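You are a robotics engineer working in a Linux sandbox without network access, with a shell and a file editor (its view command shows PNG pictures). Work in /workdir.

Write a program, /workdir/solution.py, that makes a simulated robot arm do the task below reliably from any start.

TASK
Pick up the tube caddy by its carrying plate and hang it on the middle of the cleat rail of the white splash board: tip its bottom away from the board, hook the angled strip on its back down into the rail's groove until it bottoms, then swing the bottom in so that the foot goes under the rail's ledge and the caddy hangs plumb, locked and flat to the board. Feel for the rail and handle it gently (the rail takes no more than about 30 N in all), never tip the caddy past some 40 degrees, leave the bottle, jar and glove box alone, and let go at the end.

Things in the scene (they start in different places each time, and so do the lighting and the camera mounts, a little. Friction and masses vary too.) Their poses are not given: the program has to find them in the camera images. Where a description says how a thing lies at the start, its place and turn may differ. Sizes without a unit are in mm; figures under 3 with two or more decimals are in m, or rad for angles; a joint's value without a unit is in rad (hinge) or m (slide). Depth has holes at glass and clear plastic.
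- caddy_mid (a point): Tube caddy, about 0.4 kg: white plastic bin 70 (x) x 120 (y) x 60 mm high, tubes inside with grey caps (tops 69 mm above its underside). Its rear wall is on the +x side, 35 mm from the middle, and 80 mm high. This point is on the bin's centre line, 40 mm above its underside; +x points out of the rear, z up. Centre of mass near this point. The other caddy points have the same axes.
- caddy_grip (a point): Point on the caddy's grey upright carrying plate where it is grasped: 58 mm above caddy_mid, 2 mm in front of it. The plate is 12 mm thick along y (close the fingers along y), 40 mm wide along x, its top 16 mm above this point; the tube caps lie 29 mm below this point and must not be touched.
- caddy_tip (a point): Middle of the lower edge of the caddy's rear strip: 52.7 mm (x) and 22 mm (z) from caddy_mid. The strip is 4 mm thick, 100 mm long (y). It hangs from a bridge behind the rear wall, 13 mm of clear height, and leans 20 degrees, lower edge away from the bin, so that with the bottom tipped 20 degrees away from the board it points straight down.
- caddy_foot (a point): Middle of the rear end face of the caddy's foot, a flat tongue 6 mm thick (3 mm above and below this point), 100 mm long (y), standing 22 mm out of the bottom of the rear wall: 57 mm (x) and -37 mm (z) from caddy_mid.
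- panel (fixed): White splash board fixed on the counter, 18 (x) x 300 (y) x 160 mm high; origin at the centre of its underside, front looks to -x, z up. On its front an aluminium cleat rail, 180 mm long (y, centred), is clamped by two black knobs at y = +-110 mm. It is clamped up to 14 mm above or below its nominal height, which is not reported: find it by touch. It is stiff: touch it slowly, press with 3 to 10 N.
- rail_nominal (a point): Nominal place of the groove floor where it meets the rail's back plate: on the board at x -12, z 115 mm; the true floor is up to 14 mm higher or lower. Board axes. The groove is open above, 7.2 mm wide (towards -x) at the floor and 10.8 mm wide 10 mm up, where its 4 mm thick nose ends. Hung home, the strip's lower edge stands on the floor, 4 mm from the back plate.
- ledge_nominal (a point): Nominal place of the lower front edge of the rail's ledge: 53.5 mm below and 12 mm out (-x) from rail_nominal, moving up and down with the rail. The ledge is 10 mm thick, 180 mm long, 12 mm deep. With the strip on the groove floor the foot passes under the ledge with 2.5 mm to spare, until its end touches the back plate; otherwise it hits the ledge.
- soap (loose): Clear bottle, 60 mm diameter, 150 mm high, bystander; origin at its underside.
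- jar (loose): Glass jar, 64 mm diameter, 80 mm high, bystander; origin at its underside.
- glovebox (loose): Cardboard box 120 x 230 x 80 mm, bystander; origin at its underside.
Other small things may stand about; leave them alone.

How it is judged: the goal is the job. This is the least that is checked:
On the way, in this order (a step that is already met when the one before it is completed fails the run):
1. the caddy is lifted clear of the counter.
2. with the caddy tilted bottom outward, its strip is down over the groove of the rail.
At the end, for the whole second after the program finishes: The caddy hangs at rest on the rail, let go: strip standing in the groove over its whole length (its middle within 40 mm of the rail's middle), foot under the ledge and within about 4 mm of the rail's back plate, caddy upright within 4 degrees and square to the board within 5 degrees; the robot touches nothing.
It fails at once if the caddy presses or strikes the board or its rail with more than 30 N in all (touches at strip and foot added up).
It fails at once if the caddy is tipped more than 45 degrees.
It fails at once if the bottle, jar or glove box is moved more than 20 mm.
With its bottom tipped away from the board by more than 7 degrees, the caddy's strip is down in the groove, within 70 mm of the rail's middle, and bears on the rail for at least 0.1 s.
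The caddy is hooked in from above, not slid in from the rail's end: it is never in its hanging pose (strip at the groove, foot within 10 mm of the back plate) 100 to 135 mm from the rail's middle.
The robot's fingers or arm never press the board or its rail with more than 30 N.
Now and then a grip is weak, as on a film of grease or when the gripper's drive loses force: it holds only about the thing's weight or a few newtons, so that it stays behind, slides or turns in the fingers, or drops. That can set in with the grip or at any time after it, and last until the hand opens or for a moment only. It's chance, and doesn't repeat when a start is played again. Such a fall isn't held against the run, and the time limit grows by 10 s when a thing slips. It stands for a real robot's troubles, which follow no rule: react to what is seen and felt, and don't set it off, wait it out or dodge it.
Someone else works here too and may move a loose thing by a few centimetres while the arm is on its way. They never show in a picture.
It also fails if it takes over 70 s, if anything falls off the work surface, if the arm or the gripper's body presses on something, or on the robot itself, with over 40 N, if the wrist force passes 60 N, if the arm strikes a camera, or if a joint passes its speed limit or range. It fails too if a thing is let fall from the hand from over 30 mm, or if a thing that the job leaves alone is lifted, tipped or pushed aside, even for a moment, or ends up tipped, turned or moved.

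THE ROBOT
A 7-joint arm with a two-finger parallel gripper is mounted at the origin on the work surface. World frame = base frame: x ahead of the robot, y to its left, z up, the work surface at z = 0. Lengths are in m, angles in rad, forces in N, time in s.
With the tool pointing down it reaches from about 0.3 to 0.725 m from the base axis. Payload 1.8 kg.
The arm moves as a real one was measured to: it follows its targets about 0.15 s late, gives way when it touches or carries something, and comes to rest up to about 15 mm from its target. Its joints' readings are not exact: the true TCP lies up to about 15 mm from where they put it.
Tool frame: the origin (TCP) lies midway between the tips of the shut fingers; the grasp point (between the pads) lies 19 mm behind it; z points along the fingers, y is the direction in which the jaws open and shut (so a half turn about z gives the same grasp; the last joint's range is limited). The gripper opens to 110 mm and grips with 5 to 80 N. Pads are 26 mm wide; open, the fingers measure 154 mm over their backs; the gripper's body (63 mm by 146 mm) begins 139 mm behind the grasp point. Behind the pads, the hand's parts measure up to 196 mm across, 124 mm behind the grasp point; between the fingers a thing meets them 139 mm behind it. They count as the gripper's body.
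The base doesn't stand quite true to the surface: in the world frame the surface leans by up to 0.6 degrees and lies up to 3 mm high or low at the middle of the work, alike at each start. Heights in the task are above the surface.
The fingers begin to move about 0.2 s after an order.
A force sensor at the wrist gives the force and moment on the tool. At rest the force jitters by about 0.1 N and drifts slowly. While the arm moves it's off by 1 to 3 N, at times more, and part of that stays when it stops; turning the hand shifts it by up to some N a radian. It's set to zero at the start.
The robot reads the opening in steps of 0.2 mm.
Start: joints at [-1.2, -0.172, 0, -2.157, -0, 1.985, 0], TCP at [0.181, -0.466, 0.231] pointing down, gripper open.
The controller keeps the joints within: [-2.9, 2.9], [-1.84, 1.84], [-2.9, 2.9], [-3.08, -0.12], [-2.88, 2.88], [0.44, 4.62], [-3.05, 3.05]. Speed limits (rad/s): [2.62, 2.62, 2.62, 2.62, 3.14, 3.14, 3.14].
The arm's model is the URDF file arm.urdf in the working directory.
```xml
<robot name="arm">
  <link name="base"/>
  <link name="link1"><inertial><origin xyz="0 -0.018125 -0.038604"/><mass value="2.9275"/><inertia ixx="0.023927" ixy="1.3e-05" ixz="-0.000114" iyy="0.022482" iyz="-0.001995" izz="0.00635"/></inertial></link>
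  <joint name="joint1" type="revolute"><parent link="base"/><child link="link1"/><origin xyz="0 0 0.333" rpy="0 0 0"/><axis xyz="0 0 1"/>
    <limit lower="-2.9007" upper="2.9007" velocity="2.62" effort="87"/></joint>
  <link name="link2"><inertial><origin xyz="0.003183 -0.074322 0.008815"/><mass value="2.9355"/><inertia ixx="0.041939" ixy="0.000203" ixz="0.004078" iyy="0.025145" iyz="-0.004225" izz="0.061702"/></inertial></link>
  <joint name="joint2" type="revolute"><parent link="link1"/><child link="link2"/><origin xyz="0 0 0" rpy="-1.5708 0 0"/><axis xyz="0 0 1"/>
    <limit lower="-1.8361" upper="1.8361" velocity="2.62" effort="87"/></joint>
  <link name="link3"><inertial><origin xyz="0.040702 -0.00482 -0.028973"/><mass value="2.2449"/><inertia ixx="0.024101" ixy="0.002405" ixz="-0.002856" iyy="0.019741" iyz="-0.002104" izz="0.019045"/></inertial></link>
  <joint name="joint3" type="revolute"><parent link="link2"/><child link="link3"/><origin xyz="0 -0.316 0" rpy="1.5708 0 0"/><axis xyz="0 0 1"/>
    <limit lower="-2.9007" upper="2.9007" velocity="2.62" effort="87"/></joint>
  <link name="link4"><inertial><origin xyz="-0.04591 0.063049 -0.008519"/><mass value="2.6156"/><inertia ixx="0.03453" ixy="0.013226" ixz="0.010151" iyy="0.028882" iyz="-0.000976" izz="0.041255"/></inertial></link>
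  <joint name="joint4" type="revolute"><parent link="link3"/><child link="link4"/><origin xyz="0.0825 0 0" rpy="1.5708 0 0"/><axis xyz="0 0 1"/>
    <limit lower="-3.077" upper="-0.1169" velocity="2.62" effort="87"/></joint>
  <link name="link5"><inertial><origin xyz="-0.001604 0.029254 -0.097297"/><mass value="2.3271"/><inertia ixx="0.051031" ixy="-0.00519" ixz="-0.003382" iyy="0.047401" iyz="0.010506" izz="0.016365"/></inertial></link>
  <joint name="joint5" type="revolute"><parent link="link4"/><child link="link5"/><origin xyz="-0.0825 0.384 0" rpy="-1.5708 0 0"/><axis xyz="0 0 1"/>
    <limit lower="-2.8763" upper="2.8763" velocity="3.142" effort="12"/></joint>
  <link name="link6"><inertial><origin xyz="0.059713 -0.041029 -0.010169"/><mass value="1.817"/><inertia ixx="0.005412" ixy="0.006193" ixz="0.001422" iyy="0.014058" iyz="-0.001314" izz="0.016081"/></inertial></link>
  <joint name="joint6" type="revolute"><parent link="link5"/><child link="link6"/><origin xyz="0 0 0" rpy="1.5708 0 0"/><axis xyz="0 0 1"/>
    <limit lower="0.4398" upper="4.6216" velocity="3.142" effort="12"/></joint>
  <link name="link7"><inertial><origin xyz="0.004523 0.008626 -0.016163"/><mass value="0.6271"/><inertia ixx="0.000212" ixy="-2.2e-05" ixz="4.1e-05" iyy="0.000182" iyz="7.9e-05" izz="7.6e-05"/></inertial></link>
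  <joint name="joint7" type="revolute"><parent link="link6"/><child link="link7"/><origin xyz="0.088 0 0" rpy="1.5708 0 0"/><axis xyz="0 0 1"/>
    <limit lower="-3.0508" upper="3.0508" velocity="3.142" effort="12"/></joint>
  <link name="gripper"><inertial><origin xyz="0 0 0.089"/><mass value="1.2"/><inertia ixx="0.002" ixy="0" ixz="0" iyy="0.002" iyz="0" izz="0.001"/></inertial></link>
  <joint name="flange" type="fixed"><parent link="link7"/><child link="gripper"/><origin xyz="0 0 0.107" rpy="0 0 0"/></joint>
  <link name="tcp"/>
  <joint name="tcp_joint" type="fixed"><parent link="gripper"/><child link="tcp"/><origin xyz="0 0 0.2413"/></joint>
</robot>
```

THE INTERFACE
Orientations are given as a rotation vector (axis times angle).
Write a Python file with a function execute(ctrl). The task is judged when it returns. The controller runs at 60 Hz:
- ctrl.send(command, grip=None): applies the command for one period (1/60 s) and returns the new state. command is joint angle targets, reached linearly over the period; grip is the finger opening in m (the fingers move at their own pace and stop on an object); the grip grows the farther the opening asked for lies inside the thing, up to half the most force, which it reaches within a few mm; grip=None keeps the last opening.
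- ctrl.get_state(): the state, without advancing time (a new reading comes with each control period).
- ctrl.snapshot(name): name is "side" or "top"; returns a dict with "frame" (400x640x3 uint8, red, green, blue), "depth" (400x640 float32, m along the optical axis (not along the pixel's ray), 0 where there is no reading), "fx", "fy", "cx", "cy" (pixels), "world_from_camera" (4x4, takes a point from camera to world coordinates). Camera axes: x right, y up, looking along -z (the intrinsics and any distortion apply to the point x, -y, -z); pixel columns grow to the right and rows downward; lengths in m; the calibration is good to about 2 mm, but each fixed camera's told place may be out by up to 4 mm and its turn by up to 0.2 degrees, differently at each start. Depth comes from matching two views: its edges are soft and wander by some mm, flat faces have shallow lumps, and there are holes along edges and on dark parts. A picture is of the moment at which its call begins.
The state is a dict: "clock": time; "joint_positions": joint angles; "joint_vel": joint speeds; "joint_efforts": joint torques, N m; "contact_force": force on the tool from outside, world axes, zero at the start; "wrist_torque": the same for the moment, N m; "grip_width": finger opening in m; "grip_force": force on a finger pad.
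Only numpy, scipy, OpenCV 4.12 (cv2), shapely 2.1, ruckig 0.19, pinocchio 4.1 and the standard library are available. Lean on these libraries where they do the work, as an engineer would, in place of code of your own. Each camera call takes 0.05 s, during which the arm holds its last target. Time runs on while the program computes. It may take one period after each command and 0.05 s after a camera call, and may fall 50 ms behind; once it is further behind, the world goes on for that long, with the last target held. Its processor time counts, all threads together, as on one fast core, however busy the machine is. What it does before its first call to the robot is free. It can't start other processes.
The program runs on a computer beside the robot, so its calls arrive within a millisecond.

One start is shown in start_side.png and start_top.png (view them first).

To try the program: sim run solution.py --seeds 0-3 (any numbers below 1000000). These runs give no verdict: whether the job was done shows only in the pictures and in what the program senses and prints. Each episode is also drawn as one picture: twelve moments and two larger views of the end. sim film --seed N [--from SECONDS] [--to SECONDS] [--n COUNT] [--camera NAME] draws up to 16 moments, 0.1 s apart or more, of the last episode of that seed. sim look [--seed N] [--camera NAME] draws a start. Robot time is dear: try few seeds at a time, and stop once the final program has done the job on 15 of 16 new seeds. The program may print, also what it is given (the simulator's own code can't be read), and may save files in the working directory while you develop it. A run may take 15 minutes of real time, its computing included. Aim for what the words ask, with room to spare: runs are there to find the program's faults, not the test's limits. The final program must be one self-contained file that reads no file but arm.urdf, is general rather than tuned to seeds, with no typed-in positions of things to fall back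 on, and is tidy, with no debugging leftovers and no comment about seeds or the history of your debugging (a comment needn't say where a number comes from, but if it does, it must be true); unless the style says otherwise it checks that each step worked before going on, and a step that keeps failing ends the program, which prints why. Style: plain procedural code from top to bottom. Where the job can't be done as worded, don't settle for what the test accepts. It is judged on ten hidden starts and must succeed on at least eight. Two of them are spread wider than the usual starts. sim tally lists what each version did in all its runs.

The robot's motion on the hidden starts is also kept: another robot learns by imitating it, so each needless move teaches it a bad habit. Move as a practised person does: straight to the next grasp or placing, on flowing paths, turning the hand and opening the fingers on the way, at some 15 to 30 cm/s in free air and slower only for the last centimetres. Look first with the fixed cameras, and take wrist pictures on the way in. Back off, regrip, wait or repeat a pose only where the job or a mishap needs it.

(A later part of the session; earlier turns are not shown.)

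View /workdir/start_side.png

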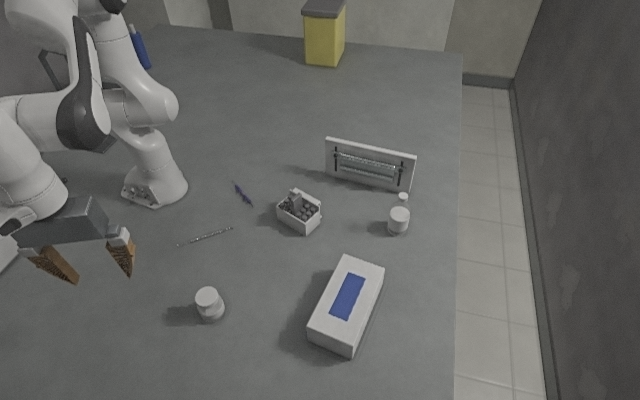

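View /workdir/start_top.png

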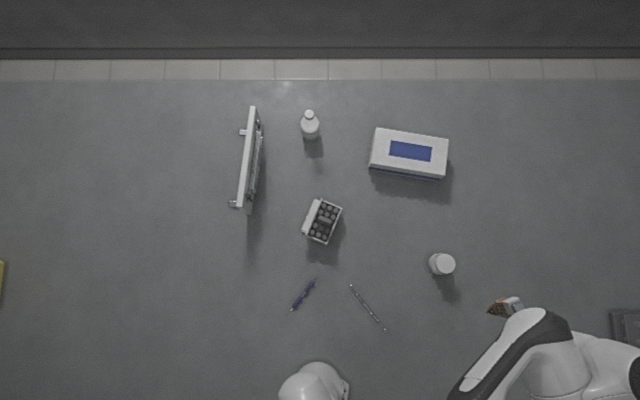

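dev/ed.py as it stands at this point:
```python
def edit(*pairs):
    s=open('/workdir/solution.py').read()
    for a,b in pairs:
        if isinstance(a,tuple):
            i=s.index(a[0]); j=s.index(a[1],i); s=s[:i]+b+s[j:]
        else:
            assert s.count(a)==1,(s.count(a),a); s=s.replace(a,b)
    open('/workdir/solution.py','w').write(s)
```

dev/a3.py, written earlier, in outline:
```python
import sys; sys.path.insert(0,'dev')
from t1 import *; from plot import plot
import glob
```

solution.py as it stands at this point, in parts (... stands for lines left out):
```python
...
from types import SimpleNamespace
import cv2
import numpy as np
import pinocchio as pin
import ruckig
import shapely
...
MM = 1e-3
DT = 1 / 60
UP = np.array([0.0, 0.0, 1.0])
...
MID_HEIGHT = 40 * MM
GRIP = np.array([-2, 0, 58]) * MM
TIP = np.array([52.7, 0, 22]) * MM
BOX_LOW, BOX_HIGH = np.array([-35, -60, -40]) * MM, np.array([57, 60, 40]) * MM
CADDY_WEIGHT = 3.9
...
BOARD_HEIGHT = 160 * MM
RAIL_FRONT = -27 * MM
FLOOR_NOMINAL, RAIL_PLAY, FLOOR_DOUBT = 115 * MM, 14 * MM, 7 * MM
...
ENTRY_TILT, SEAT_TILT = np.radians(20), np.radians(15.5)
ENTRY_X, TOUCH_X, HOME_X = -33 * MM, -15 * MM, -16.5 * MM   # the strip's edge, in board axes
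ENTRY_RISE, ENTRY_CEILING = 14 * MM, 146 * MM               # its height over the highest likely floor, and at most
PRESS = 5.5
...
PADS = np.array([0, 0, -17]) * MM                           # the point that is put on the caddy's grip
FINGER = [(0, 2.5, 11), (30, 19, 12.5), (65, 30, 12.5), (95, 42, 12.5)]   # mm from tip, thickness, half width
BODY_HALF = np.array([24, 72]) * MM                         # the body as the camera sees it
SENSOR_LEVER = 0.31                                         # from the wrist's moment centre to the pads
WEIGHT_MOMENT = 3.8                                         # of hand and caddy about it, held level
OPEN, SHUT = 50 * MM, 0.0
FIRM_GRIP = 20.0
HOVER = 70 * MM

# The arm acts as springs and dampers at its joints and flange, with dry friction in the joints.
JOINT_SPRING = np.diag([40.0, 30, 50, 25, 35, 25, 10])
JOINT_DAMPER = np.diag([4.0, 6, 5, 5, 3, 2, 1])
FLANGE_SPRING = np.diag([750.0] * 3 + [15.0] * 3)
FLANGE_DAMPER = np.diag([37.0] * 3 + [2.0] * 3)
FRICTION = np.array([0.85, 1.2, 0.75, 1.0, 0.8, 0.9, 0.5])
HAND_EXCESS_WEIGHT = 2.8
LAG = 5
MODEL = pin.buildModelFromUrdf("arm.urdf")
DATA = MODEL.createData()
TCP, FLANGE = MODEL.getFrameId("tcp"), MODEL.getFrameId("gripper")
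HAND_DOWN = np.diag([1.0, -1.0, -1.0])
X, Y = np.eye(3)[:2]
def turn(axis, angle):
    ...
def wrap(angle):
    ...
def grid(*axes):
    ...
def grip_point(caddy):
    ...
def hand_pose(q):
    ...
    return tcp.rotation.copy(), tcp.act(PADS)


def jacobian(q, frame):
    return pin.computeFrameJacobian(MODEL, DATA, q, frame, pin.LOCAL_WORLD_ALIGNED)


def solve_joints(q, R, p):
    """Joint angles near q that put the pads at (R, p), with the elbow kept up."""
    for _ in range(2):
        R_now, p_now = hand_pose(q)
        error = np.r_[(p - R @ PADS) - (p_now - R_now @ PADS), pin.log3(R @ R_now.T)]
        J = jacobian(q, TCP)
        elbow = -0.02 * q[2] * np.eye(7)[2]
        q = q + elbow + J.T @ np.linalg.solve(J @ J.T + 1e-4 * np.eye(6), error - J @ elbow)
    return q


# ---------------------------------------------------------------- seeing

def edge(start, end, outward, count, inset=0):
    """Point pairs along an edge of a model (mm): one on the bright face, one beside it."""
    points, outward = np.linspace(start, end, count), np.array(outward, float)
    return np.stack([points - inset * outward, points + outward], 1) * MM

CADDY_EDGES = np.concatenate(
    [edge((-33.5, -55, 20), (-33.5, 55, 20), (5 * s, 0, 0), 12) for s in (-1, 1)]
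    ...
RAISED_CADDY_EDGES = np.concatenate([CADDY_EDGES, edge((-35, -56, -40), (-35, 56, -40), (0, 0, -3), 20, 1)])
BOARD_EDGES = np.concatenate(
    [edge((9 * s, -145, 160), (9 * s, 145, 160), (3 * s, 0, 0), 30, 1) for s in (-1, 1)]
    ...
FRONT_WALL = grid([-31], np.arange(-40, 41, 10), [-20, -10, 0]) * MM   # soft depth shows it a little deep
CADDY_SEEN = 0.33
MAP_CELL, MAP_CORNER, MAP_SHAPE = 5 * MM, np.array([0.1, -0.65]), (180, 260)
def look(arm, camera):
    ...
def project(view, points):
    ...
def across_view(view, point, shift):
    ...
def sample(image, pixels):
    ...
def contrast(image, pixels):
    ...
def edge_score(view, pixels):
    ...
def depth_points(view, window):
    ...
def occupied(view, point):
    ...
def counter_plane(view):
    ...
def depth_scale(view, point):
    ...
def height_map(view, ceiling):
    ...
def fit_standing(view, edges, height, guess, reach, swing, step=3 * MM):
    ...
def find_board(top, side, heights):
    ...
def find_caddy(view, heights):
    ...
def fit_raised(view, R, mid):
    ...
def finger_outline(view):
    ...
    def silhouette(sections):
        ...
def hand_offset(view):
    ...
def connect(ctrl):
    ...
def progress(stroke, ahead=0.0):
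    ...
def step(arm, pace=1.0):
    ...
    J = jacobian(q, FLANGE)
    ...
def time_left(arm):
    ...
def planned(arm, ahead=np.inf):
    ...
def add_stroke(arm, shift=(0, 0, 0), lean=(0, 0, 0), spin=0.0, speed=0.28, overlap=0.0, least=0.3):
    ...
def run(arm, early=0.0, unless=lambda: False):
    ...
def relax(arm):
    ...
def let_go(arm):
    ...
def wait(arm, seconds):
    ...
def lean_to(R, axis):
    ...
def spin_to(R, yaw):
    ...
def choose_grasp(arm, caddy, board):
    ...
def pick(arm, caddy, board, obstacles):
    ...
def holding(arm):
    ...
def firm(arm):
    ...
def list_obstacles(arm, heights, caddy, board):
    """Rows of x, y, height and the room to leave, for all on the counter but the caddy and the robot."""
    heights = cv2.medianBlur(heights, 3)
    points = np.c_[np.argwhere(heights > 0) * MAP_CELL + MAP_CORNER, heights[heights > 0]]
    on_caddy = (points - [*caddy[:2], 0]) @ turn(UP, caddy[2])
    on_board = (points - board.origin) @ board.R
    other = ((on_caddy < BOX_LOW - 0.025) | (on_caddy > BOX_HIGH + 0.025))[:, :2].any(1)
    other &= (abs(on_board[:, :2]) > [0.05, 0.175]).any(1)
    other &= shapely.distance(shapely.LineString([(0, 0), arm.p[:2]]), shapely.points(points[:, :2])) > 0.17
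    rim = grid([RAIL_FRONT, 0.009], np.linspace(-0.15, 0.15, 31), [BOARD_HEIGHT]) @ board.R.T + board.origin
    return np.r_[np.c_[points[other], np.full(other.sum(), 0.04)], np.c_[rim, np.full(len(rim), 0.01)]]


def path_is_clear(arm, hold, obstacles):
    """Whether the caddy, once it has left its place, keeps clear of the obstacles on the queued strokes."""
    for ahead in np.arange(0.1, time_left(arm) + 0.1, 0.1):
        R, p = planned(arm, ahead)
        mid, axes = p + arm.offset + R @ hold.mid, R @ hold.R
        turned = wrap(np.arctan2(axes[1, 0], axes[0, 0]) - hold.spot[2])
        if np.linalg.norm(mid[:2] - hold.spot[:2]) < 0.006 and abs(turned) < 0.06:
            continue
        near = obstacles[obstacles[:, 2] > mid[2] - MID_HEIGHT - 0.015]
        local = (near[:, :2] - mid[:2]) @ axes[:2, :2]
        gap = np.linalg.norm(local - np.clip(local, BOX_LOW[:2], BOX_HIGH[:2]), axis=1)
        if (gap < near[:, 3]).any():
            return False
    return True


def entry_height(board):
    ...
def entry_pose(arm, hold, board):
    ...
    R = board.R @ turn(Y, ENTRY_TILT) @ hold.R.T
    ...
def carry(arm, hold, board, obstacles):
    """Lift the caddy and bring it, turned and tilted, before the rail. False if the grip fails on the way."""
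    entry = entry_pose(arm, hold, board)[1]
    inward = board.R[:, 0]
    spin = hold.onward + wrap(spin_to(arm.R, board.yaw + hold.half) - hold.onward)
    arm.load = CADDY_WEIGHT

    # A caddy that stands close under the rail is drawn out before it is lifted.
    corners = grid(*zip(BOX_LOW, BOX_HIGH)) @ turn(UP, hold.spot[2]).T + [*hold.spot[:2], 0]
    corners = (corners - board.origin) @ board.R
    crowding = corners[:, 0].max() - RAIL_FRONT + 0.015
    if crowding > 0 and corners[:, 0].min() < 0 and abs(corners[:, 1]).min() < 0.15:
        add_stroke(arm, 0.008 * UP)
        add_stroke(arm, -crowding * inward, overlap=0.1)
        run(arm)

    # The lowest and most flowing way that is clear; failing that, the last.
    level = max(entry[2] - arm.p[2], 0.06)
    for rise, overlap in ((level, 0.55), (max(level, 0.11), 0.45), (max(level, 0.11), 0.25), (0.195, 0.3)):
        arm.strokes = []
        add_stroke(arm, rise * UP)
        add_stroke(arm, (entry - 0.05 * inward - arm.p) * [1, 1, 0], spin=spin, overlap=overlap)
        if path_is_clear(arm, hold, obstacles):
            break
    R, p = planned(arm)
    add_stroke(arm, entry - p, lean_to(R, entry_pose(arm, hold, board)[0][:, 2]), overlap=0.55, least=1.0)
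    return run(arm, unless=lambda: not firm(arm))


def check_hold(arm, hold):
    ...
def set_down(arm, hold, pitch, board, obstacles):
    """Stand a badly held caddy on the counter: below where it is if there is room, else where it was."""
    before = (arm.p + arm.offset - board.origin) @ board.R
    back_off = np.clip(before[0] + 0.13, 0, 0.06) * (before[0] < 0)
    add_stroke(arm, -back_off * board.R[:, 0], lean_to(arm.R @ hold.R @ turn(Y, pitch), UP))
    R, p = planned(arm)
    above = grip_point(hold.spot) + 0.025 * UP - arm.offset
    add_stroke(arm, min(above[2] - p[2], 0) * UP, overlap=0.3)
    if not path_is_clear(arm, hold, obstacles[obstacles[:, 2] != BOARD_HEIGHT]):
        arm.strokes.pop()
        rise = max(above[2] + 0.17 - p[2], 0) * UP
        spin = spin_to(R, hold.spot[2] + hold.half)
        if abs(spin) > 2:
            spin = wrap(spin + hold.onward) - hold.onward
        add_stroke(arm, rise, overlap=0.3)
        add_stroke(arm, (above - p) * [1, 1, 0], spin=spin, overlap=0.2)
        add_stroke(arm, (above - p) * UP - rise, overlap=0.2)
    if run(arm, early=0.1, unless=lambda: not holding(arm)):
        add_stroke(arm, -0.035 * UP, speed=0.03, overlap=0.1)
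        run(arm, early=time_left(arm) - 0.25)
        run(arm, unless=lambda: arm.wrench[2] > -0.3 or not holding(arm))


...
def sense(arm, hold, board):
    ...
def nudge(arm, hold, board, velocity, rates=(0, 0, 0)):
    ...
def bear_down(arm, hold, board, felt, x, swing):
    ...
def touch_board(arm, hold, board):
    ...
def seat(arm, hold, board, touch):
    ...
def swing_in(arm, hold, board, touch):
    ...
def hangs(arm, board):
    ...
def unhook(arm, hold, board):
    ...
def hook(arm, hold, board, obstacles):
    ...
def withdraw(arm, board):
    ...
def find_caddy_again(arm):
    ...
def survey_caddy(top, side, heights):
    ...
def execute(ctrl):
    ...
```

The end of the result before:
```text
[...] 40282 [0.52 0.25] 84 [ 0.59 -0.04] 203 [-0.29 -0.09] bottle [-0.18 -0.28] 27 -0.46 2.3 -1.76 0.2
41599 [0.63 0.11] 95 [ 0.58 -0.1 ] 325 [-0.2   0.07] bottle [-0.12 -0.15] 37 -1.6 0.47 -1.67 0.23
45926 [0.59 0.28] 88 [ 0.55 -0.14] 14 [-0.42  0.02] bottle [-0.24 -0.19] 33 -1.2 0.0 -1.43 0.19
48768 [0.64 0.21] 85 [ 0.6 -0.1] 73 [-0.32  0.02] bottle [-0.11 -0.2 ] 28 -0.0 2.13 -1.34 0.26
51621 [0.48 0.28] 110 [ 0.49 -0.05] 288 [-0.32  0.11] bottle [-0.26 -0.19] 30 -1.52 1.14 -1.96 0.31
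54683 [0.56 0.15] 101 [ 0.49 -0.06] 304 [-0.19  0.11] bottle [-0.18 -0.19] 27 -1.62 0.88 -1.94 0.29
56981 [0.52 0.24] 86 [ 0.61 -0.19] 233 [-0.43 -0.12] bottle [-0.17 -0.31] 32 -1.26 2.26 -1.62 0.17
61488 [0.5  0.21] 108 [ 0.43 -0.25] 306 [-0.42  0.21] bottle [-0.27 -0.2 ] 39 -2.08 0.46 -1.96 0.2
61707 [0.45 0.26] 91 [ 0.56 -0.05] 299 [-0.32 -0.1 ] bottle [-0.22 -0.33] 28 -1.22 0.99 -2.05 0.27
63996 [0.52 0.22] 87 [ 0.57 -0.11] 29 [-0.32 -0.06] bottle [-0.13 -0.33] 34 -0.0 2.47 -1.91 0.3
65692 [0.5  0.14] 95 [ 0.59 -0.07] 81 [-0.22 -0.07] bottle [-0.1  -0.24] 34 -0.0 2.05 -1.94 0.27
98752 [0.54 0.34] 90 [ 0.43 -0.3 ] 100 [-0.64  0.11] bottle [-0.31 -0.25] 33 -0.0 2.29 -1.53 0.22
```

```bash
cd /workdir; python3 - <<'E'
import sys; sys.path.insert(0,'dev')
from ed import edit
edit(
("    entry = entry_pose(arm, hold, board)[1]\n","    tilted, entry = entry_pose(arm, hold, board)\n"),
(("    for rise, overlap in ((level","    return run(arm, unless=lambda: not firm(arm))"),'''    middle = max(level, 0.11)
    for rise, overlap in ((level, 0.55), (middle, 0.5), (middle, 0.3), (0.195, 0.5), (0.195, 0.25)):
        arm.strokes = []
        add_stroke(arm, rise * UP)
        add_stroke(arm, (entry - 0.05 * inward - arm.p) * [1, 1, 0], spin=spin, overlap=overlap)
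        clears_board = path_is_clear(arm, hold, board_outline(board), 0.01)
        R, p = planned(arm)
        add_stroke(arm, entry - p, lean_to(R, tilted[:, 2]), overlap=overlap, least=1.0)
        if clears_board and path_is_clear(arm, hold, obstacles, ROOM):
            break
'''),
(("    rim = grid(","def path_is_clear"),'''    return points[other]


def board_outline(board):
    return grid([RAIL_FRONT, 0.009], np.linspace(-0.15, 0.15, 31), [BOARD_HEIGHT]) @ board.R.T + board.origin


'''),
("Rows of x, y, height and the room to leave, for all on the counter but the caddy and the robot.","Points on top of all that stands on the counter, except the caddy, the board and the robot."),
("def path_is_clear(arm, hold, obstacles):","def path_is_clear(arm, hold, obstacles, room):"),
("(gap < near[:, 3]).any()","(gap < room).any()"),
("obstacles[obstacles[:, 2] != BOARD_HEIGHT]):","obstacles, ROOM):"),
("HOVER = 70 * MM\n","HOVER = 70 * MM\nROOM = 45 * MM                                              # kept between the carried caddy and bystanders\n"),
)
E
cat > dev/t8.py <<'E'
import sys; sys.path.insert(0,'.')
import solution as S; from solution import *
rng=np.random.default_rng(0); res=[]; S.print=lambda *a:None
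for it in range(150):
    by=np.radians(rng.uniform(65,130)); bo=np.array([rng.uniform(.4,.7),rng.uniform(.08,.37),0]); fl=rng.uniform(.101,.129)
    b=SimpleNamespace(R=turn(UP,by),origin=bo,yaw=by,floor=fl,low=fl-.007,high=fl+.007)
    c=np.array([rng.uniform(.36,.68),rng.uniform(-.34,.05),rng.uniform(0,6.28)])
    if ((np.r_[c[:2],0]-bo)@b.R)[0]>-.11 or np.hypot(*bo[:2])>.76: continue
    while 1:
        bt=np.array([rng.uniform(.55,.85),rng.uniform(-.15,.15)]); d=(np.r_[bt,0]-bo)@b.R
        if np.linalg.norm(bt-c[:2])>.13 and (d[0]<-.22 or abs(d[1])>.13 and d[0]<-.06): break
    obs=np.c_[bt+grid([-.015,0,.015],[-.015,0,.015]),np.full(9,.15)]
    st=dict(joint_positions=np.array([-1.2,-.172,0,-2.157,0,1.985,0]),grip_width=.01,grip_force=40,contact_force=np.zeros(3),wrist_torque=np.zeros(3),clock=0); L=[];cm=[]
    def send(q,g): st['joint_positions']=arm.path[1]; L.append(arm.path[-1]); cm.append(q); return st
    arm=connect(SimpleNamespace(get_state=lambda:st,send=send))
    S.look=lambda *a:None; S.hand_offset=lambda v:np.zeros(3); S.fit_standing=lambda *a:(c,1)
    h=pick(arm,c,b,obs); n=len(L); carry(arm,h,b,obs); q=np.array(L); gap=9; zmax=0
    for x in q[n:]:
        R,p=hand_pose(x); mid=p+R@h.mid; A=R@h.R; zmax=max(zmax,p[2])
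        for z in(.05,.1,.15):
            l=(np.r_[bt,z]-mid)@A; gap=min(gap,np.linalg.norm(l-np.clip(l,BOX_LOW,BOX_HIGH)) if mid[2]-.04>.15 else np.linalg.norm(l-np.clip(l,BOX_LOW,BOX_HIGH))-.03)
    R,p=hand_pose(q[-1]); Re,pe=entry_pose(arm,h,b)
    res.append([min((q-MODEL.lowerPositionLimit).min(),(MODEL.upperPositionLimit-q).min()),(abs(np.diff(q,axis=0))*60/MODEL.velocityLimit).max(),np.linalg.norm(p-pe),np.linalg.norm(pin.log3(R@Re.T)),gap,zmax,len(q)/60,np.degrees(by),*bo[:2],np.degrees(c[2]),q[-1,6],q[-1,3]])
r=np.array(res); np.set_printoptions(suppress=True,precision=3,linewidth=200); print(len(r),r.min(0),r.max(0),(r[:,5]>.27).mean(),sep='\n'); print(r[r[:,0].argsort()[:5]]); print(r[r[:,1].argsort()[-3:]])
E
OMP_NUM_THREADS=1 python3 dev/t8.py
```

```text
140
[-0.19   0.243  0.     0.     0.033  0.175  4.583 65.014  0.4    0.083  1.037 -1.683 -2.501]
[  0.92   24.486   0.      0.      0.327   0.293   7.283 129.014   0.698   0.369 358.126   2.584  -0.848]
0.2357142857142857
[[ -0.19   24.486   0.      0.      0.049   0.293   6.517 125.611   0.679   0.312  45.399   1.515  -1.195]
 [  0.01   11.782   0.      0.      0.045   0.293   6.75  124.86    0.671   0.313  93.623   1.544  -1.241]
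 [  0.28    0.549   0.      0.      0.056   0.198   5.167  68.272   0.481   0.187 120.442   2.461  -2.074]
 [  0.294   0.509   0.      0.      0.248   0.185   5.717  70.073   0.515   0.128 178.557   2.339  -2.063]
 [  0.318   0.403   0.      0.      0.113   0.199   5.917 123.171   0.446   0.166  58.896   1.612  -2.368]]
[[  0.47    0.671   0.      0.      0.244   0.176   6.017 123.536   0.475   0.368 258.691   1.895  -1.898]
 [  0.01   11.782   0.      0.      0.045   0.293   6.75  124.86    0.671   0.313  93.623   1.544  -1.241]
 [ -0.19   24.486   0.      0.      0.049   0.293   6.517 125.611   0.679   0.312  45.399   1.515  -1.195]]
```

```bash
cd /workdir; python3 - <<'E'
import sys; sys.path.insert(0,'dev')
from ed import edit
edit((("def solve_joints","# ---------------------------------------------------------------- seeing"),'''def solve_joints(start, R, p):
    """Joint angles, one period on, that put the pads at (R, p); the elbow stays up and never quite straight."""
    q = start
    for _ in range(3):
        R_now, p_now = hand_pose(q)
        error = np.r_[(p - R @ PADS) - (p_now - R_now @ PADS), pin.log3(R @ R_now.T)]
        J = jacobian(q, TCP)
        elbow = np.array([0, 0, -0.013 * q[2], -0.05 * max(q[3] + 0.95, 0), 0, 0, 0])
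        damping = 1e-4 + 0.5 * np.linalg.norm(error) + 0.05 * max(q[3] + 0.95, 0)
        q = q + elbow + J.T @ np.linalg.solve(J @ J.T + damping * np.eye(6), error - J @ elbow)
    return start + (q - start) / max(1, (abs(q - start) / (0.75 * MODEL.velocityLimit * DT)).max())


'''))
E
OMP_NUM_THREADS=1 python3 dev/t8.py; sed -n '/^def pick/,$p' solution.py
```

```text
140
[ 0.28   0.243  0.     0.     0.033  0.175  4.583 65.014  0.4    0.083  1.037 -1.682 -2.502]
[  0.92    0.75    0.      0.      0.327   0.293   7.283 129.014   0.698   0.369 358.126   2.584  -0.854]
0.2357142857142857
[[  0.28    0.55    0.      0.      0.056   0.198   5.167  68.272   0.481   0.187 120.442   2.461  -2.074]
 [  0.294   0.51    0.      0.      0.248   0.185   5.717  70.073   0.515   0.128 178.557   2.339  -2.063]
 [  0.318   0.402   0.      0.      0.113   0.199   5.917 123.171   0.446   0.166  58.896   1.612  -2.368]
 [  0.342   0.389   0.      0.      0.153   0.199   5.617 117.88    0.581   0.27  137.384   1.738  -1.729]
 [  0.347   0.443   0.      0.      0.058   0.176   5.783  68.121   0.597   0.083 283.336  -0.88   -1.804]]
[[  0.47    0.671   0.      0.      0.244   0.176   6.017 123.536   0.475   0.368 258.691   1.895  -1.898]
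 [  0.522   0.75    0.      0.      0.045   0.293   6.75  124.86    0.671   0.313  93.623   1.551  -1.24 ]
 [  0.5     0.75    0.      0.      0.049   0.293   6.517 125.611   0.679   0.312  45.399   1.529  -1.193]]
def pick(arm, caddy, board, obstacles):
    """Take the caddy by its plate. Returns how it sits in the hand, or None."""
    half, spin, onward = choose_grasp(arm, caddy, board)
    arm.opening = OPEN
    R, p = planned(arm)
    shift = grip_point(caddy) + HOVER * UP - arm.offset - p
    route = shapely.LineString([p[:2], p[:2] + shift[:2]])
    tall = shapely.multipoints(obstacles[obstacles[:, 2] > 0.12, :2])
    add_stroke(arm, shift * [1, 1, 0], lean_to(R, -UP), spin, overlap=0.2)
    if shapely.dwithin(route, tall, 0.09):
        add_stroke(arm, shift * UP, overlap=0.4)
    else:
        add_stroke(arm, shift * UP, overlap=1.1, least=min(1.1, time_left(arm)))
    run(arm, early=0.2)

    # Correct for where the hand and the caddy are seen now, and go on down.
    side = look(arm, "side")
    offset = hand_offset(side)
    seen, score = fit_standing(side, CADDY_EDGES, MID_HEIGHT, caddy, 0.056, 0.35, 4 * MM)
    print("  hover", arm.state["clock"], offset, seen - caddy, score)
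    if score < 0.8 * CADDY_SEEN:
        print("the caddy is no longer seen where it stood")
        return None
    onward, caddy = onward - wrap(seen[2] - caddy[2]), seen
    if offset is not None:
        arm.offset = offset
    R, p = planned(arm)
    shift = grip_point(caddy) - arm.offset - p
    add_stroke(arm, shift * [1, 1, 0], spin=spin_to(R, caddy[2] + half), overlap=np.inf)
    add_stroke(arm, shift * UP, speed=0.1, overlap=np.inf if np.linalg.norm(shift[:2]) < 0.014 else 0.45)
    if not run(arm, early=0.1, unless=lambda: arm.wrench[2] > 7):
        print("the fingers met something on the way down")
        return None

    side = look(arm, "side")
    seen, score = fit_standing(side, CADDY_EDGES, MID_HEIGHT, caddy, 0.012, 0.04)
    print("  low", arm.state["clock"], seen - caddy, score)
    if score < 0.4 * CADDY_SEEN or np.linalg.norm(seen[:2] - caddy[:2]) > 0.007:
        print("the caddy has moved under the hand")
        return None
    arm.opening = SHUT
    for _ in range(60):
        step(arm)
        if arm.state["grip_width"] < 0.014 and not arm.strokes:
            break
    wait(arm, 0.1)
    if not firm(arm):
        print("the fingers have no firm hold of the plate")
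        return None
    R, p = hand_pose(arm.state["joint_positions"])
    axes = HAND_DOWN @ turn(UP, half)
    mid = R.T @ (grip_point(caddy) - arm.offset - p) * [1, 0, 1] - axes @ GRIP
    return SimpleNamespace(R=axes, mid=mid, tip=mid + axes @ TIP, half=half, onward=onward, spot=caddy)


def holding(arm):
    return 0.007 < arm.state["grip_width"] < 0.015


def firm(arm):
    return holding(arm) and arm.weak_for < 0.2


# ---------------------------------------------------------------- carrying

def list_obstacles(arm, heights, caddy, board):
    """Points on top of all that stands on the counter, except the caddy, the board and the robot."""
    heights = cv2.medianBlur(heights, 3)
    points = np.c_[np.argwhere(heights > 0) * MAP_CELL + MAP_CORNER, heights[heights > 0]]
    on_caddy = (points - [*caddy[:2], 0]) @ turn(UP, caddy[2])
    on_board = (points - board.origin) @ board.R
    other = ((on_caddy < BOX_LOW - 0.025) | (on_caddy > BOX_HIGH + 0.025))[:, :2].any(1)
    other &= (abs(on_board[:, :2]) > [0.05, 0.175]).any(1)
    other &= shapely.distance(shapely.LineString([(0, 0), arm.p[:2]]), shapely.points(points[:, :2])) > 0.17
    return points[other]


def board_outline(board):
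    return grid([RAIL_FRONT, 0.009], np.linspace(-0.15, 0.15, 31), [BOARD_HEIGHT]) @ board.R.T + board.origin


def path_is_clear(arm, hold, obstacles, room):
    """Whether the caddy, once it has left its place, keeps clear of the obstacles on the queued strokes."""
    for ahead in np.arange(0.1, time_left(arm) + 0.1, 0.1):
        R, p = planned(arm, ahead)
        mid, axes = p + arm.offset + R @ hold.mid, R @ hold.R
        turned = wrap(np.arctan2(axes[1, 0], axes[0, 0]) - hold.spot[2])
        if np.linalg.norm(mid[:2] - hold.spot[:2]) < 0.006 and abs(turned) < 0.06:
            continue
        near = obstacles[obstacles[:, 2] > mid[2] - MID_HEIGHT - 0.015]
        local = (near[:, :2] - mid[:2]) @ axes[:2, :2]
        gap = np.linalg.norm(local - np.clip(local, BOX_LOW[:2], BOX_HIGH[:2]), axis=1)
        if (gap < room).any():
            return False
    return True


def entry_height(board):
    return min(board.high + ENTRY_RISE, ENTRY_CEILING)


def entry_pose(arm, hold, board):
    """Where the hand has the tilted caddy's strip just in front of the board, above the groove."""
    R = board.R @ turn(Y, ENTRY_TILT) @ hold.R.T
    tip = board.origin + board.R @ [ENTRY_X, 0, entry_height(board)]
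    return R, tip - R @ hold.tip - arm.offset


def carry(arm, hold, board, obstacles):
    """Lift the caddy and bring it, turned and tilted, before the rail. False if the grip fails on the way."""
    tilted, entry = entry_pose(arm, hold, board)
    inward = board.R[:, 0]
    spin = hold.onward + wrap(spin_to(arm.R, board.yaw + hold.half) - hold.onward)
    arm.load = CADDY_WEIGHT

    # A caddy that stands close under the rail is drawn out before it is lifted.
    corners = grid(*zip(BOX_LOW, BOX_HIGH)) @ turn(UP, hold.spot[2]).T + [*hold.spot[:2], 0]
    corners = (corners - board.origin) @ board.R
    crowding = corners[:, 0].max() - RAIL_FRONT + 0.015
    if crowding > 0 and corners[:, 0].min() < 0 and abs(corners[:, 1]).min() < 0.15:
        add_stroke(arm, 0.008 * UP)
        add_stroke(arm, -crowding * inward, overlap=0.1)
        run(arm)

    # The lowest and most flowing way that is clear; failing that, the last.
    level = max(entry[2] - arm.p[2], 0.06)
    middle = max(level, 0.11)
    for rise, overlap in ((level, 0.55), (middle, 0.5), (middle, 0.3), (0.195, 0.5), (0.195, 0.25)):
        arm.strokes = []
        add_stroke(arm, rise * UP)
        add_stroke(arm, (entry - 0.05 * inward - arm.p) * [1, 1, 0], spin=spin, overlap=overlap)
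        clears_board = path_is_clear(arm, hold, board_outline(board), 0.01)
        R, p = planned(arm)
        add_stroke(arm, entry - p, lean_to(R, tilted[:, 2]), overlap=overlap, least=1.0)
        if clears_board and path_is_clear(arm, hold, obstacles, ROOM):
            break
    return run(arm, unless=lambda: not firm(arm))


def check_hold(arm, hold):
    """Look at the caddy in the hand and take small errors into account. Returns its pitch, and if it sits well."""
    side = look(arm, "side")
    R, p = side["hand"]
    pitch, shift, score = fit_raised(side, R @ hold.R, p + arm.offset + R @ hold.mid)
    print("  hold", np.degrees(pitch), shift, score)
    if score < 0.25 * CADDY_SEEN:
        return 0.0, False
    if abs(pitch) > np.radians(7) or abs(shift[2]) > 0.011 or not firm(arm):
        return pitch, False
    arm.offset = arm.offset + shift
    return 0.0, True


def set_down(arm, hold, pitch, board, obstacles):
    """Stand a badly held caddy on the counter: below where it is if there is room, else where it was."""
    before = (arm.p + arm.offset - board.origin) @ board.R
    back_off = np.clip(before[0] + 0.13, 0, 0.06) * (before[0] < 0)
    add_stroke(arm, -back_off * board.R[:, 0], lean_to(arm.R @ hold.R @ turn(Y, pitch), UP))
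    R, p = planned(arm)
    above = grip_point(hold.spot) + 0.025 * UP - arm.offset
    add_stroke(arm, min(above[2] - p[2], 0) * UP, overlap=0.3)
    if not path_is_clear(arm, hold, obstacles, ROOM):
        arm.strokes.pop()
        rise = max(above[2] + 0.17 - p[2], 0) * UP
        spin = spin_to(R, hold.spot[2] + hold.half)
        if abs(spin) > 2:
            spin = wrap(spin + hold.onward) - hold.onward
        add_stroke(arm, rise, overlap=0.3)
        add_stroke(arm, (above - p) * [1, 1, 0], spin=spin, overlap=0.2)
        add_stroke(arm, (above - p) * UP - rise, overlap=0.2)
    if run(arm, early=0.1, unless=lambda: not holding(arm)):
        add_stroke(arm, -0.035 * UP, speed=0.03, overlap=0.1)
        run(arm, early=time_left(arm) - 0.25)
        run(arm, unless=lambda: arm.wrench[2] > -0.3 or not holding(arm))


# ---------------------------------------------------------------- hooking

def sense(arm, hold, board):
    """In board axes: the strip's place, the caddy's tilt, and the force and moment on the strip's edge."""
    R, p = hand_pose(arm.state["joint_positions"])
    force, moment = np.split(arm.wrench - arm.tare, 2)
    moment = (moment - np.cross(R @ (hold.tip + SENSOR_LEVER * UP), force)
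              - WEIGHT_MOMENT * np.cross(R[:, 2] - arm.tare_axis, -UP))
    up = R @ hold.R[:, 2] @ board.R
    return SimpleNamespace(tip=(p + arm.offset + R @ hold.tip - board.origin) @ board.R,
                           tilt=np.arctan2(up[0], up[2]), force=force @ board.R, moment=moment @ board.R)


def nudge(arm, hold, board, velocity, rates=(0, 0, 0)):
    """Move the strip's edge and turn the caddy about it for one period, in board axes; sense the result."""
    tip = arm.p + arm.R @ hold.tip + board.R @ velocity * DT
    arm.R = turn(board.R @ rates, DT) @ arm.R
    arm.p = tip - arm.R @ hold.tip
    step(arm)
    return sense(arm, hold, board)


def bear_down(arm, hold, board, felt, x, swing):
    """One period of pressing the strip down, sprung towards x, and letting it lie square in the groove."""
    velocity = [3 * (x - felt.tip[0]) + 0.004 * felt.force[0], 0.002 * felt.force[1], 0.005 * (felt.force[2] - PRESS)]
    bearing = np.clip(felt.force[2] / 2 - 0.75, 0, 1)
    rates = [0.14 * bearing * felt.moment[0], -swing, 0.15 * felt.moment[2]]
    return nudge(arm, hold, board, np.clip(velocity, -0.03, 0.03), rates)


def touch_board(arm, hold, board):
    """Move the strip in until it meets the board. Returns where it did, or None."""
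    readings = []
    for _ in range(9):
        step(arm)
        readings.append(arm.wrench.copy())
    arm.tare, arm.tare_axis = np.mean(readings[3:], 0), hand_pose(arm.state["joint_positions"])[0][:, 2]
    felt = sense(arm, hold, board)
    for tick in range(200):
        felt = nudge(arm, hold, board, [0.024 * min(tick / 8, 1), 0, 3 * (entry_height(board) - felt.tip[2])])
        if not holding(arm) or felt.tip[0] > TOUCH_X + 0.018:
            break
        if felt.force[0] < -1.5:
            return felt.tip if felt.tip[0] > TOUCH_X - 0.008 else None   # any sooner, it is the rail's nose
    return None


def seat(arm, hold, board, touch):
    """Lower the strip until it stands on the groove floor. Returns the floor's height, or None."""
    # What the camera misjudges lies along its line of sight, so the touch also corrects the height.
    ray = (board.origin + BOARD_HEIGHT * UP - board.eye) @ board.R
    error = np.clip((touch[0] - TOUCH_X) * ray[2] / ray[0], -0.008, 0.008)
    x, tilt, eased, heights = touch[0] + HOME_X - TOUCH_X, ENTRY_TILT, 0.0, []
    felt = sense(arm, hold, board)
    for _ in range(420):
        height = felt.tip[2] - error
        if not holding(arm) or height < board.low - 0.003:
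            break
        swing = np.radians(7) * (tilt > SEAT_TILT and (height < board.high + 0.007 or felt.force[2] > 3))
        tilt -= swing * DT
        felt = bear_down(arm, hold, board, felt, x - eased, swing)
        heights = heights + [height] if felt.force[2] > 3 and tilt <= SEAT_TILT else []
        square = abs(felt.moment[0]) < 0.13 or len(heights) > 50
        if len(heights) > 15 and heights[-15] - height < 1 * MM and square:
            print("  stall", arm.state["clock"], felt.tip, height, felt.moment)
            if height < board.high:
                return height
            if eased > 0.005:
                return height if height < FLOOR_NOMINAL + RAIL_PLAY + FLOOR_DOUBT else None
            eased, heights = eased + 0.002, []   # perhaps caught on an edge above the groove: ease off the board
    return None


def swing_in(arm, hold, board, touch):
    """Swing the bottom in about the strip until the foot meets the back plate. False if it is stopped short."""
    felt = sense(arm, hold, board)
    x, height, swing, stopped = touch[0] + HOME_X - TOUCH_X, felt.tip[2], 0.0, 0
    for _ in range(300):
        resistance = max(felt.moment[1] / 0.45, -felt.force[0] / 4.5)
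        wanted = min(np.radians(13), np.radians(3) + 2 * felt.tilt) * np.clip(2 - 2 * resistance, -0.5, 1)
        swing = min(wanted, swing + np.radians(1))
        felt = bear_down(arm, hold, board, felt, x, swing)
        if not holding(arm) or felt.tip[2] < height - 0.01 or felt.tip[0] < x - 0.007:
            break
        stopped = stopped + 1 if resistance > 0.7 else 0
        if felt.tilt < np.radians(-0.5) or (felt.tilt < np.radians(3.5) and stopped > 6):
            print("  home", arm.state["clock"], felt.tip, np.degrees(felt.tilt), felt.force, felt.moment)
            return felt.force[2] > 2
        if stopped > 60:
            break
    return False


def hangs(arm, board):
    """Whether the side camera sees the caddy upright on the rail."""
    side = look(arm, "side")
    mid = board.origin + board.R @ (np.array([HOME_X, 0, board.floor]) - TIP)
    pitch, shift, score = fit_raised(side, board.R, mid)
    print("  hangs", np.degrees(pitch), shift, score)
    return score > 0.55 * CADDY_SEEN and abs(pitch) < np.radians(5) and abs(shift[2]) < 0.006


def unhook(arm, hold, board):
    """Tip the caddy out again and lift it back to the entry pose. False if it is lost or held fast."""
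    relax(arm)
    felt = sense(arm, hold, board)
    x = felt.tip[0]
    for _ in range(120):
        if felt.tilt > SEAT_TILT or not holding(arm):
            break
        velocity = [3 * (x - felt.tip[0]) + 0.004 * felt.force[0], 0, 0.003 * (felt.force[2] - 1)]
        felt = nudge(arm, hold, board, velocity, [0, np.radians(13), 0])
    R, p = entry_pose(arm, hold, board)
    lean = pin.log3(R @ arm.R.T)
    lift = p[2] - arm.p[2]
    add_stroke(arm, lift * UP + np.cross(lean, -arm.R @ hold.tip) * [1, 1, 0], lean, speed=0.04)
    add_stroke(arm, p - planned(arm)[1], speed=0.06, overlap=0.1)
    return run(arm, unless=lambda: not holding(arm) or np.linalg.norm((arm.wrench - arm.tare)[:3]) > 7)


def hook(arm, hold, board, obstacles):
    """From the entry pose, hang the caddy; failing that, stand it on the counter. The fingers stay shut."""
    for _ in range(2):
        pitch, sits_well = check_hold(arm, hold)
        if not sits_well:
            print("the caddy has slipped in the fingers")
            break
        touch = touch_board(arm, hold, board)
        print("  touch", arm.state["clock"], touch, board.floor)
        floor = None if touch is None else seat(arm, hold, board, touch)
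        home = floor is not None and swing_in(arm, hold, board, touch)
        if home and abs(floor - board.floor) > FLOOR_DOUBT:
            board.floor = floor
        if hangs(arm, board):
            return
        print("the board was not felt" if touch is None else
              "the groove floor was not felt" if floor is None else "the foot did not go home")
        if not holding(arm):
            return
        board.low, board.high = FLOOR_NOMINAL + np.array([-1, 1]) * (RAIL_PLAY + FLOOR_DOUBT / 2)
        if not unhook(arm, hold, board):
            return
    set_down(arm, hold, pitch, board, obstacles)


# ---------------------------------------------------------------- the job

def withdraw(arm, board):
    """Let go and raise the fingers clear of the plate, whether the caddy hangs or stands."""
    let_go(arm)
    at_rail = abs((arm.p - board.origin) @ board.R[:, 0]) < 0.11
    height = (board.floor - TIP[2] if at_rail else MID_HEIGHT) + GRIP[2] + HOVER - arm.offset[2]
    add_stroke(arm, max(height - arm.p[2], 0) * UP)
    add_stroke(arm, lean=lean_to(arm.R, -UP), overlap=0.3)
    run(arm)


def find_caddy_again(arm):
    """After a mishap: look past the hand, and if that fails, take the arm out of the cameras' way."""
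    side = look(arm, "side")
    caddy = find_caddy(side, height_map(side, 0.13))
    if caddy is not None:
        return caddy
    aside = arm.start + [0.15, 0.1, 0]
    add_stroke(arm, max(aside[2] - arm.p[2], 0) * UP)
    add_stroke(arm, (aside - arm.p) * [1, 1, 0], spin=arm.path[-1][6] * 0.5, overlap=0.3)
    run(arm)
    top, side = look(arm, "top"), look(arm, "side")
    return survey_caddy(top, side, height_map(top, 0.2))


def survey_caddy(top, side, heights):
    caddy = find_caddy(top, heights)
    return None if caddy is None else fit_standing(side, CADDY_EDGES, MID_HEIGHT, caddy, 0.018, 0.02)[0]


def execute(ctrl):
    arm = connect(ctrl)
    top, side = look(arm, "top"), look(arm, "side")
    heights = height_map(top, 0.2)
    board, caddy = find_board(top, side, heights), survey_caddy(top, side, heights)
    if board is None or caddy is None:
        print("Stopped: the board or the caddy was not found.")
        return
    obstacles = list_obstacles(arm, heights, caddy, board)

    for _ in range(4):
        hold = pick(arm, caddy, board, obstacles)
        if hold is not None:
            if carry(arm, hold, board, obstacles):
                hook(arm, hold, board, obstacles)
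            elif holding(arm):
                print("the grip has gone weak")
                set_down(arm, hold, 0.0, board, obstacles)
            else:
                print("the caddy was lost on the way")
        withdraw(arm, board)
        if hold is not None and hangs(arm, board):
            print("Done: the caddy hangs on the rail.")
            return
        caddy = find_caddy_again(arm)
        if caddy is None:
            print("Stopped: the caddy neither hangs on the rail nor is seen standing on the counter.")
            return
    print("Stopped: the caddy could not be hung in four tries.")
```

```bash
cd /workdir; python3 - <<'E'
import sys; sys.path.insert(0,'dev')
from ed import edit
edit(
('''        if home and abs(floor - board.floor) > FLOOR_DOUBT:
            board.floor = floor
        if hangs(arm, board):
            return
''','''        if hangs(arm, board, board.floor):
            return
        if home and hangs(arm, board, floor):
            board.floor = floor
            return
'''),
("def hangs(arm, board):","def hangs(arm, board, floor):"),
("sees the caddy upright on the rail.","sees the caddy upright on the rail, with the groove floor at this height."),
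("np.array([HOME_X, 0, board.floor]) - TIP","np.array([HOME_X, 0, floor]) - TIP"),
("hold is not None and hangs(arm, board):","hold is not None and hangs(arm, board, board.floor):"),
("(0.75 * MODEL.velocityLimit","(0.68 * MODEL.velocityLimit"),
)
E
for a in "19 -.013" "20 .012"; do set -- $a
(cat solution.py dev/tail.py; cat <<E
_fb=find_board
def find_board(*a):
    b=_fb(*a); print('true',b.floor); b.floor+=$2; b.low+=$2; b.high+=$2; return b
E
) > dev/faulty.py; sim run dev/faulty.py --seeds $1; done
(cat solution.py dev/tail.py; echo "FAULT = ('carry',1.0,0.0117,99,False)"; cat dev/fault.py; cat <<E
_fc=find_caddy
def find_caddy(v,h): return None if v['eye'][1]<-.5 else _fc(v,h)
E
) > dev/faulty.py; sim run dev/faulty.py --seeds 21
```

```text
seed 19: ran (13.95 s, 0.08 s of it while the program computed)
  peaks (forces smoothed over 0.04 s; joint_speed as a share of its limit): {'wrist_N': 7.33, 'joint_speed': 0.29}
  printed:
    true 0.11
      hover 2.4667 [-0.0069  0.0052 -0.0086] [ 0.      0.     -0.0133] 0.55933493
      low 3.3167 [-0.0005 -0.0005  0.01  ] 0.4468828
      hold 0.0 [-0.0021 -0.0037 -0.0029] 0.33676399934043405
      touch 7.3333 [-0.0099  0.0011  0.1174] 0.097
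      stall 8.9 [-0.0117  0.0004  0.1067] 0.11085114062441528 [-0.1017  0.1242 -0.0293]
      stall 9.1667 [-0.0119  0.0003  0.1067] 0.11074931918379477 [-0.0635  0.1317 -0.0249]
      stall 9.4333 [-0.0123  0.      0.1064] 0.11045471507082621 [ 0.0414  0.0995 -0.0264]
      stall 9.7 [-0.0139 -0.0003  0.1063] 0.11032857142070748 [ 0.0681  0.1407 -0.0186]
      home 11.3167 [-0.0137 -0.0005  0.1068] 1.0402427712040545 [-1.8183 -0.1929  5.8187] [0.0436 0.3226 0.0268]
      hangs 4.0 [0.0001 0.0097 0.009 ] 0.4627407009110186
      hangs 2.0 [0.0016 0.0022 0.0016] 0.4387098978598393
      hangs 0.0 [0.0009 0.0003 0.    ] 0.5157891313209975
    Done: the caddy hangs on the rail.
    log 48768
seed 19 drawn, picture: /workdir/pics/film_32_19.png
1 run
seed 20: ran (18.26 s, 0.66 s of it while the program computed)
  peaks (forces smoothed over 0.04 s; joint_speed as a share of its limit): {'wrist_N': 5.73, 'joint_speed': 0.35}; upsets: ['caddy was moved 26 mm at 1.5 s']
  printed:
    true 0.112
      hover 2.1083 [-0.0032 -0.0009 -0.0028] [-0.0216  0.0154 -0.0199] 0.5434367
      low 3.1083 [ 0.0005  0.0005 -0.01  ] 0.4757846
      hold 4.0 [-0.0056 -0.0048 -0.003 ] 0.32060217046432354
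      touch 7.9583 [-0.003   0.0051  0.1454] 0.124
      stall 10.2083 [-0.0045  0.0051  0.1122] 0.1202461842369961 [-0.1159  0.0799 -0.0199]
      home 12.0583 [-0.0072  0.0057  0.1103] -0.5350118268479225 [-1.6672  0.5186  5.819 ] [-0.0437  0.1835  0.0126]
      hangs -4.0 [-0.0033 -0.0068 -0.0055] 0.3577092466385382
      hangs -18.0 [-0.0027 -0.0182 -0.0163] 0.41263661962111414
    Stopped: the caddy neither hangs on the rail nor is seen standing on the counter.
    log 79127
seed 20 drawn, picture: /workdir/pics/film_33_20.png
1 run
seed 21: ran (23.12 s, 0.2 s of it while the program computed)
  peaks (forces smoothed over 0.04 s; joint_speed as a share of its limit): {'wrist_N': 6.28, 'joint_speed': 0.34}
  printed:
      hover 1.8167 [-0.0035  0.0019 -0.0001] [0. 0. 0.] 0.5908609
      low 2.75 [-0.0005 -0.0007  0.0149] 0.4546201
      FAULT 4.7 4.2472243309021 0.011799
    the grip has gone weak
      hangs -28.0 [0.0188 0.0116 0.0057] 0.022689088709464487
      hover 12.7333 [-0.0081  0.0001 -0.002 ] [0. 0. 0.] 0.5232339
      low 13.65 [ 0.0007 -0.0005 -0.0251] 0.35317582
      hold -2.0 [-0.0015 -0.0027 -0.0021] 0.4125323786406879
      touch 17.3167 [-0.0117  0.0003  0.1402] 0.11900000000000001
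      stall 18.7167 [-0.0126 -0.0012  0.12  ] 0.12254186792357288 [-0.1156  0.0484 -0.0116]
      home 20.55 [-0.0148 -0.0008  0.1175] -0.5213336327460055 [-1.2051  0.1274  5.994 ] [0.02   0.2197 0.0024]
      hangs -2.0 [ 0.0011 -0.0004 -0.0007] 0.48554803370374927
      hangs -2.0 [ 0.0011 -0.0004 -0.0007] 0.5928334165354153
    Done: the caddy hangs on the rail.
    log 61110
seed 21 drawn, picture: /workdir/pics/film_34_21.png
1 run
```

View /workdir/pics/film_33_20.png

```bash
cd /workdir; cat > dev/t9.py <<'E'
import sys,os; sys.path.insert(0,'dev')
from a3 import *
res=[]
for f in sorted(glob.glob('dev/logs/*.pkl')):
    log,snaps=pickle.load(open(f,'rb')); top,side=V(snaps[0][2]),V(snaps[1][2]); b=find_board(top,side,height_map(top,.2)); B=b.R
    T=np.array([l[1]['clock'] for l in log]); e=None; h=None
    for n,st,s in snaps[2:]:
        if n!='side' or st['grip_width']>.015: continue
        v=V(s,st); R,p=v['hand']; sg=np.sign(R[:,0]@B[:,0]); C=R@np.diag([sg,-sg,-1]); tilt=np.degrees(np.arccos(min(1,C[2,2]))); d=(p-b.origin)@B
        if tilt>18 and d[0]<-.062:
            off=log[np.searchsorted(T,st['clock'])-1][5]; mid=p+off-C@GRIP; pitch,shift,sc=fit_raised(v,C,mid); wall=mid+shift+FRONT_WALL@C.T
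            r=depth_scale(v,mid)*sample(v['depth'],np.round(project(v,wall))[None])[0]; e=(np.median(r-(v['eye']-wall)@v['R'][:,2]),off+shift,np.degrees(pitch),sc)
        elif tilt<2 and e: h=(p+e[1]+C@(TIP-GRIP)-b.origin)@B
    if h is not None: res.append([e[0]*1e3,(-.0165-h[0])*1e3/.77,(h[2]-b.floor)*1e3/.63,e[2],e[3]*100]); print(f[-9:-4],np.round(res[-1],1))
r=np.array(res); print(r.mean(0),r.std(0),np.corrcoef(r.T)[0])
E
OMP_NUM_THREADS=1 python3 dev/t9.py
```

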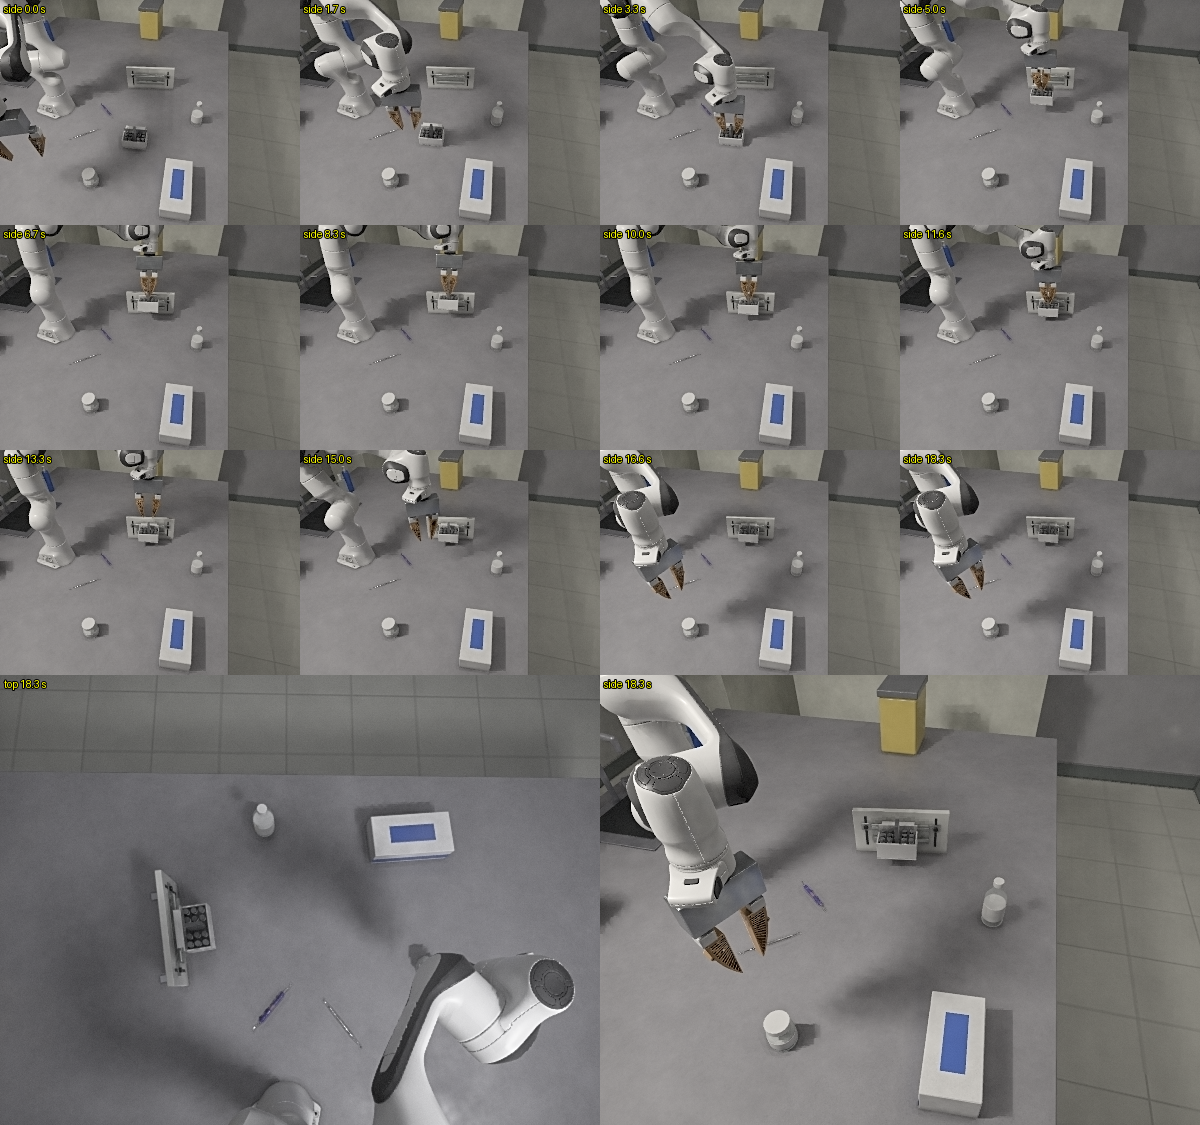

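```text
08834 [-4.2 -2.5 -2.   0.  40.1]
16772 [-1.3  0.4 -1.   0.  29. ]
18524 [-2.   0.1  0.6  0.  27.2]
26373 [ 5.6  2.6 -2.7 -4.  41. ]
33116 [ 2.8  0.9  3.7  0.  19. ]
35727 [ 5.9  3.7  5.1 -2.  29.6]
36987 [-1.1 -0.3  2.3  2.  37.8]
39039 [ 3.9  2.  -0.1 -2.  55.7]
40282 [-4.3 -3.2 -0.6  2.  28.7]
41599 [11.2  4.6  1.9 -4.  38.5]
45926 [ 0.4  0.6  4.7  0.  26.9]
48768 [-0.2 -3.  -4.2  0.  33.6]
54683 [ 0.8 -2.7 -6.7 -2.  54.4]
56981 [-2.2 -2.8 -4.1 -2.  44.9]
61110 [ 2.4 -1.2 -1.3 -2.  41. ]
61488 [ 1.7 -1.5 -1.4  0.  33. ]
63996 [ 6.7  3.7  0.8 -4.  33.3]
79127 [ -4.7 -10.5  -2.4   4.   31.9]
[ 1.1955 -0.5051 -0.4051 -0.7778 35.8738] [4.1761 3.4264 3.0664 2.1228 9.1703] [ 1.      0.8046  0.352  -0.8068  0.1303]
```

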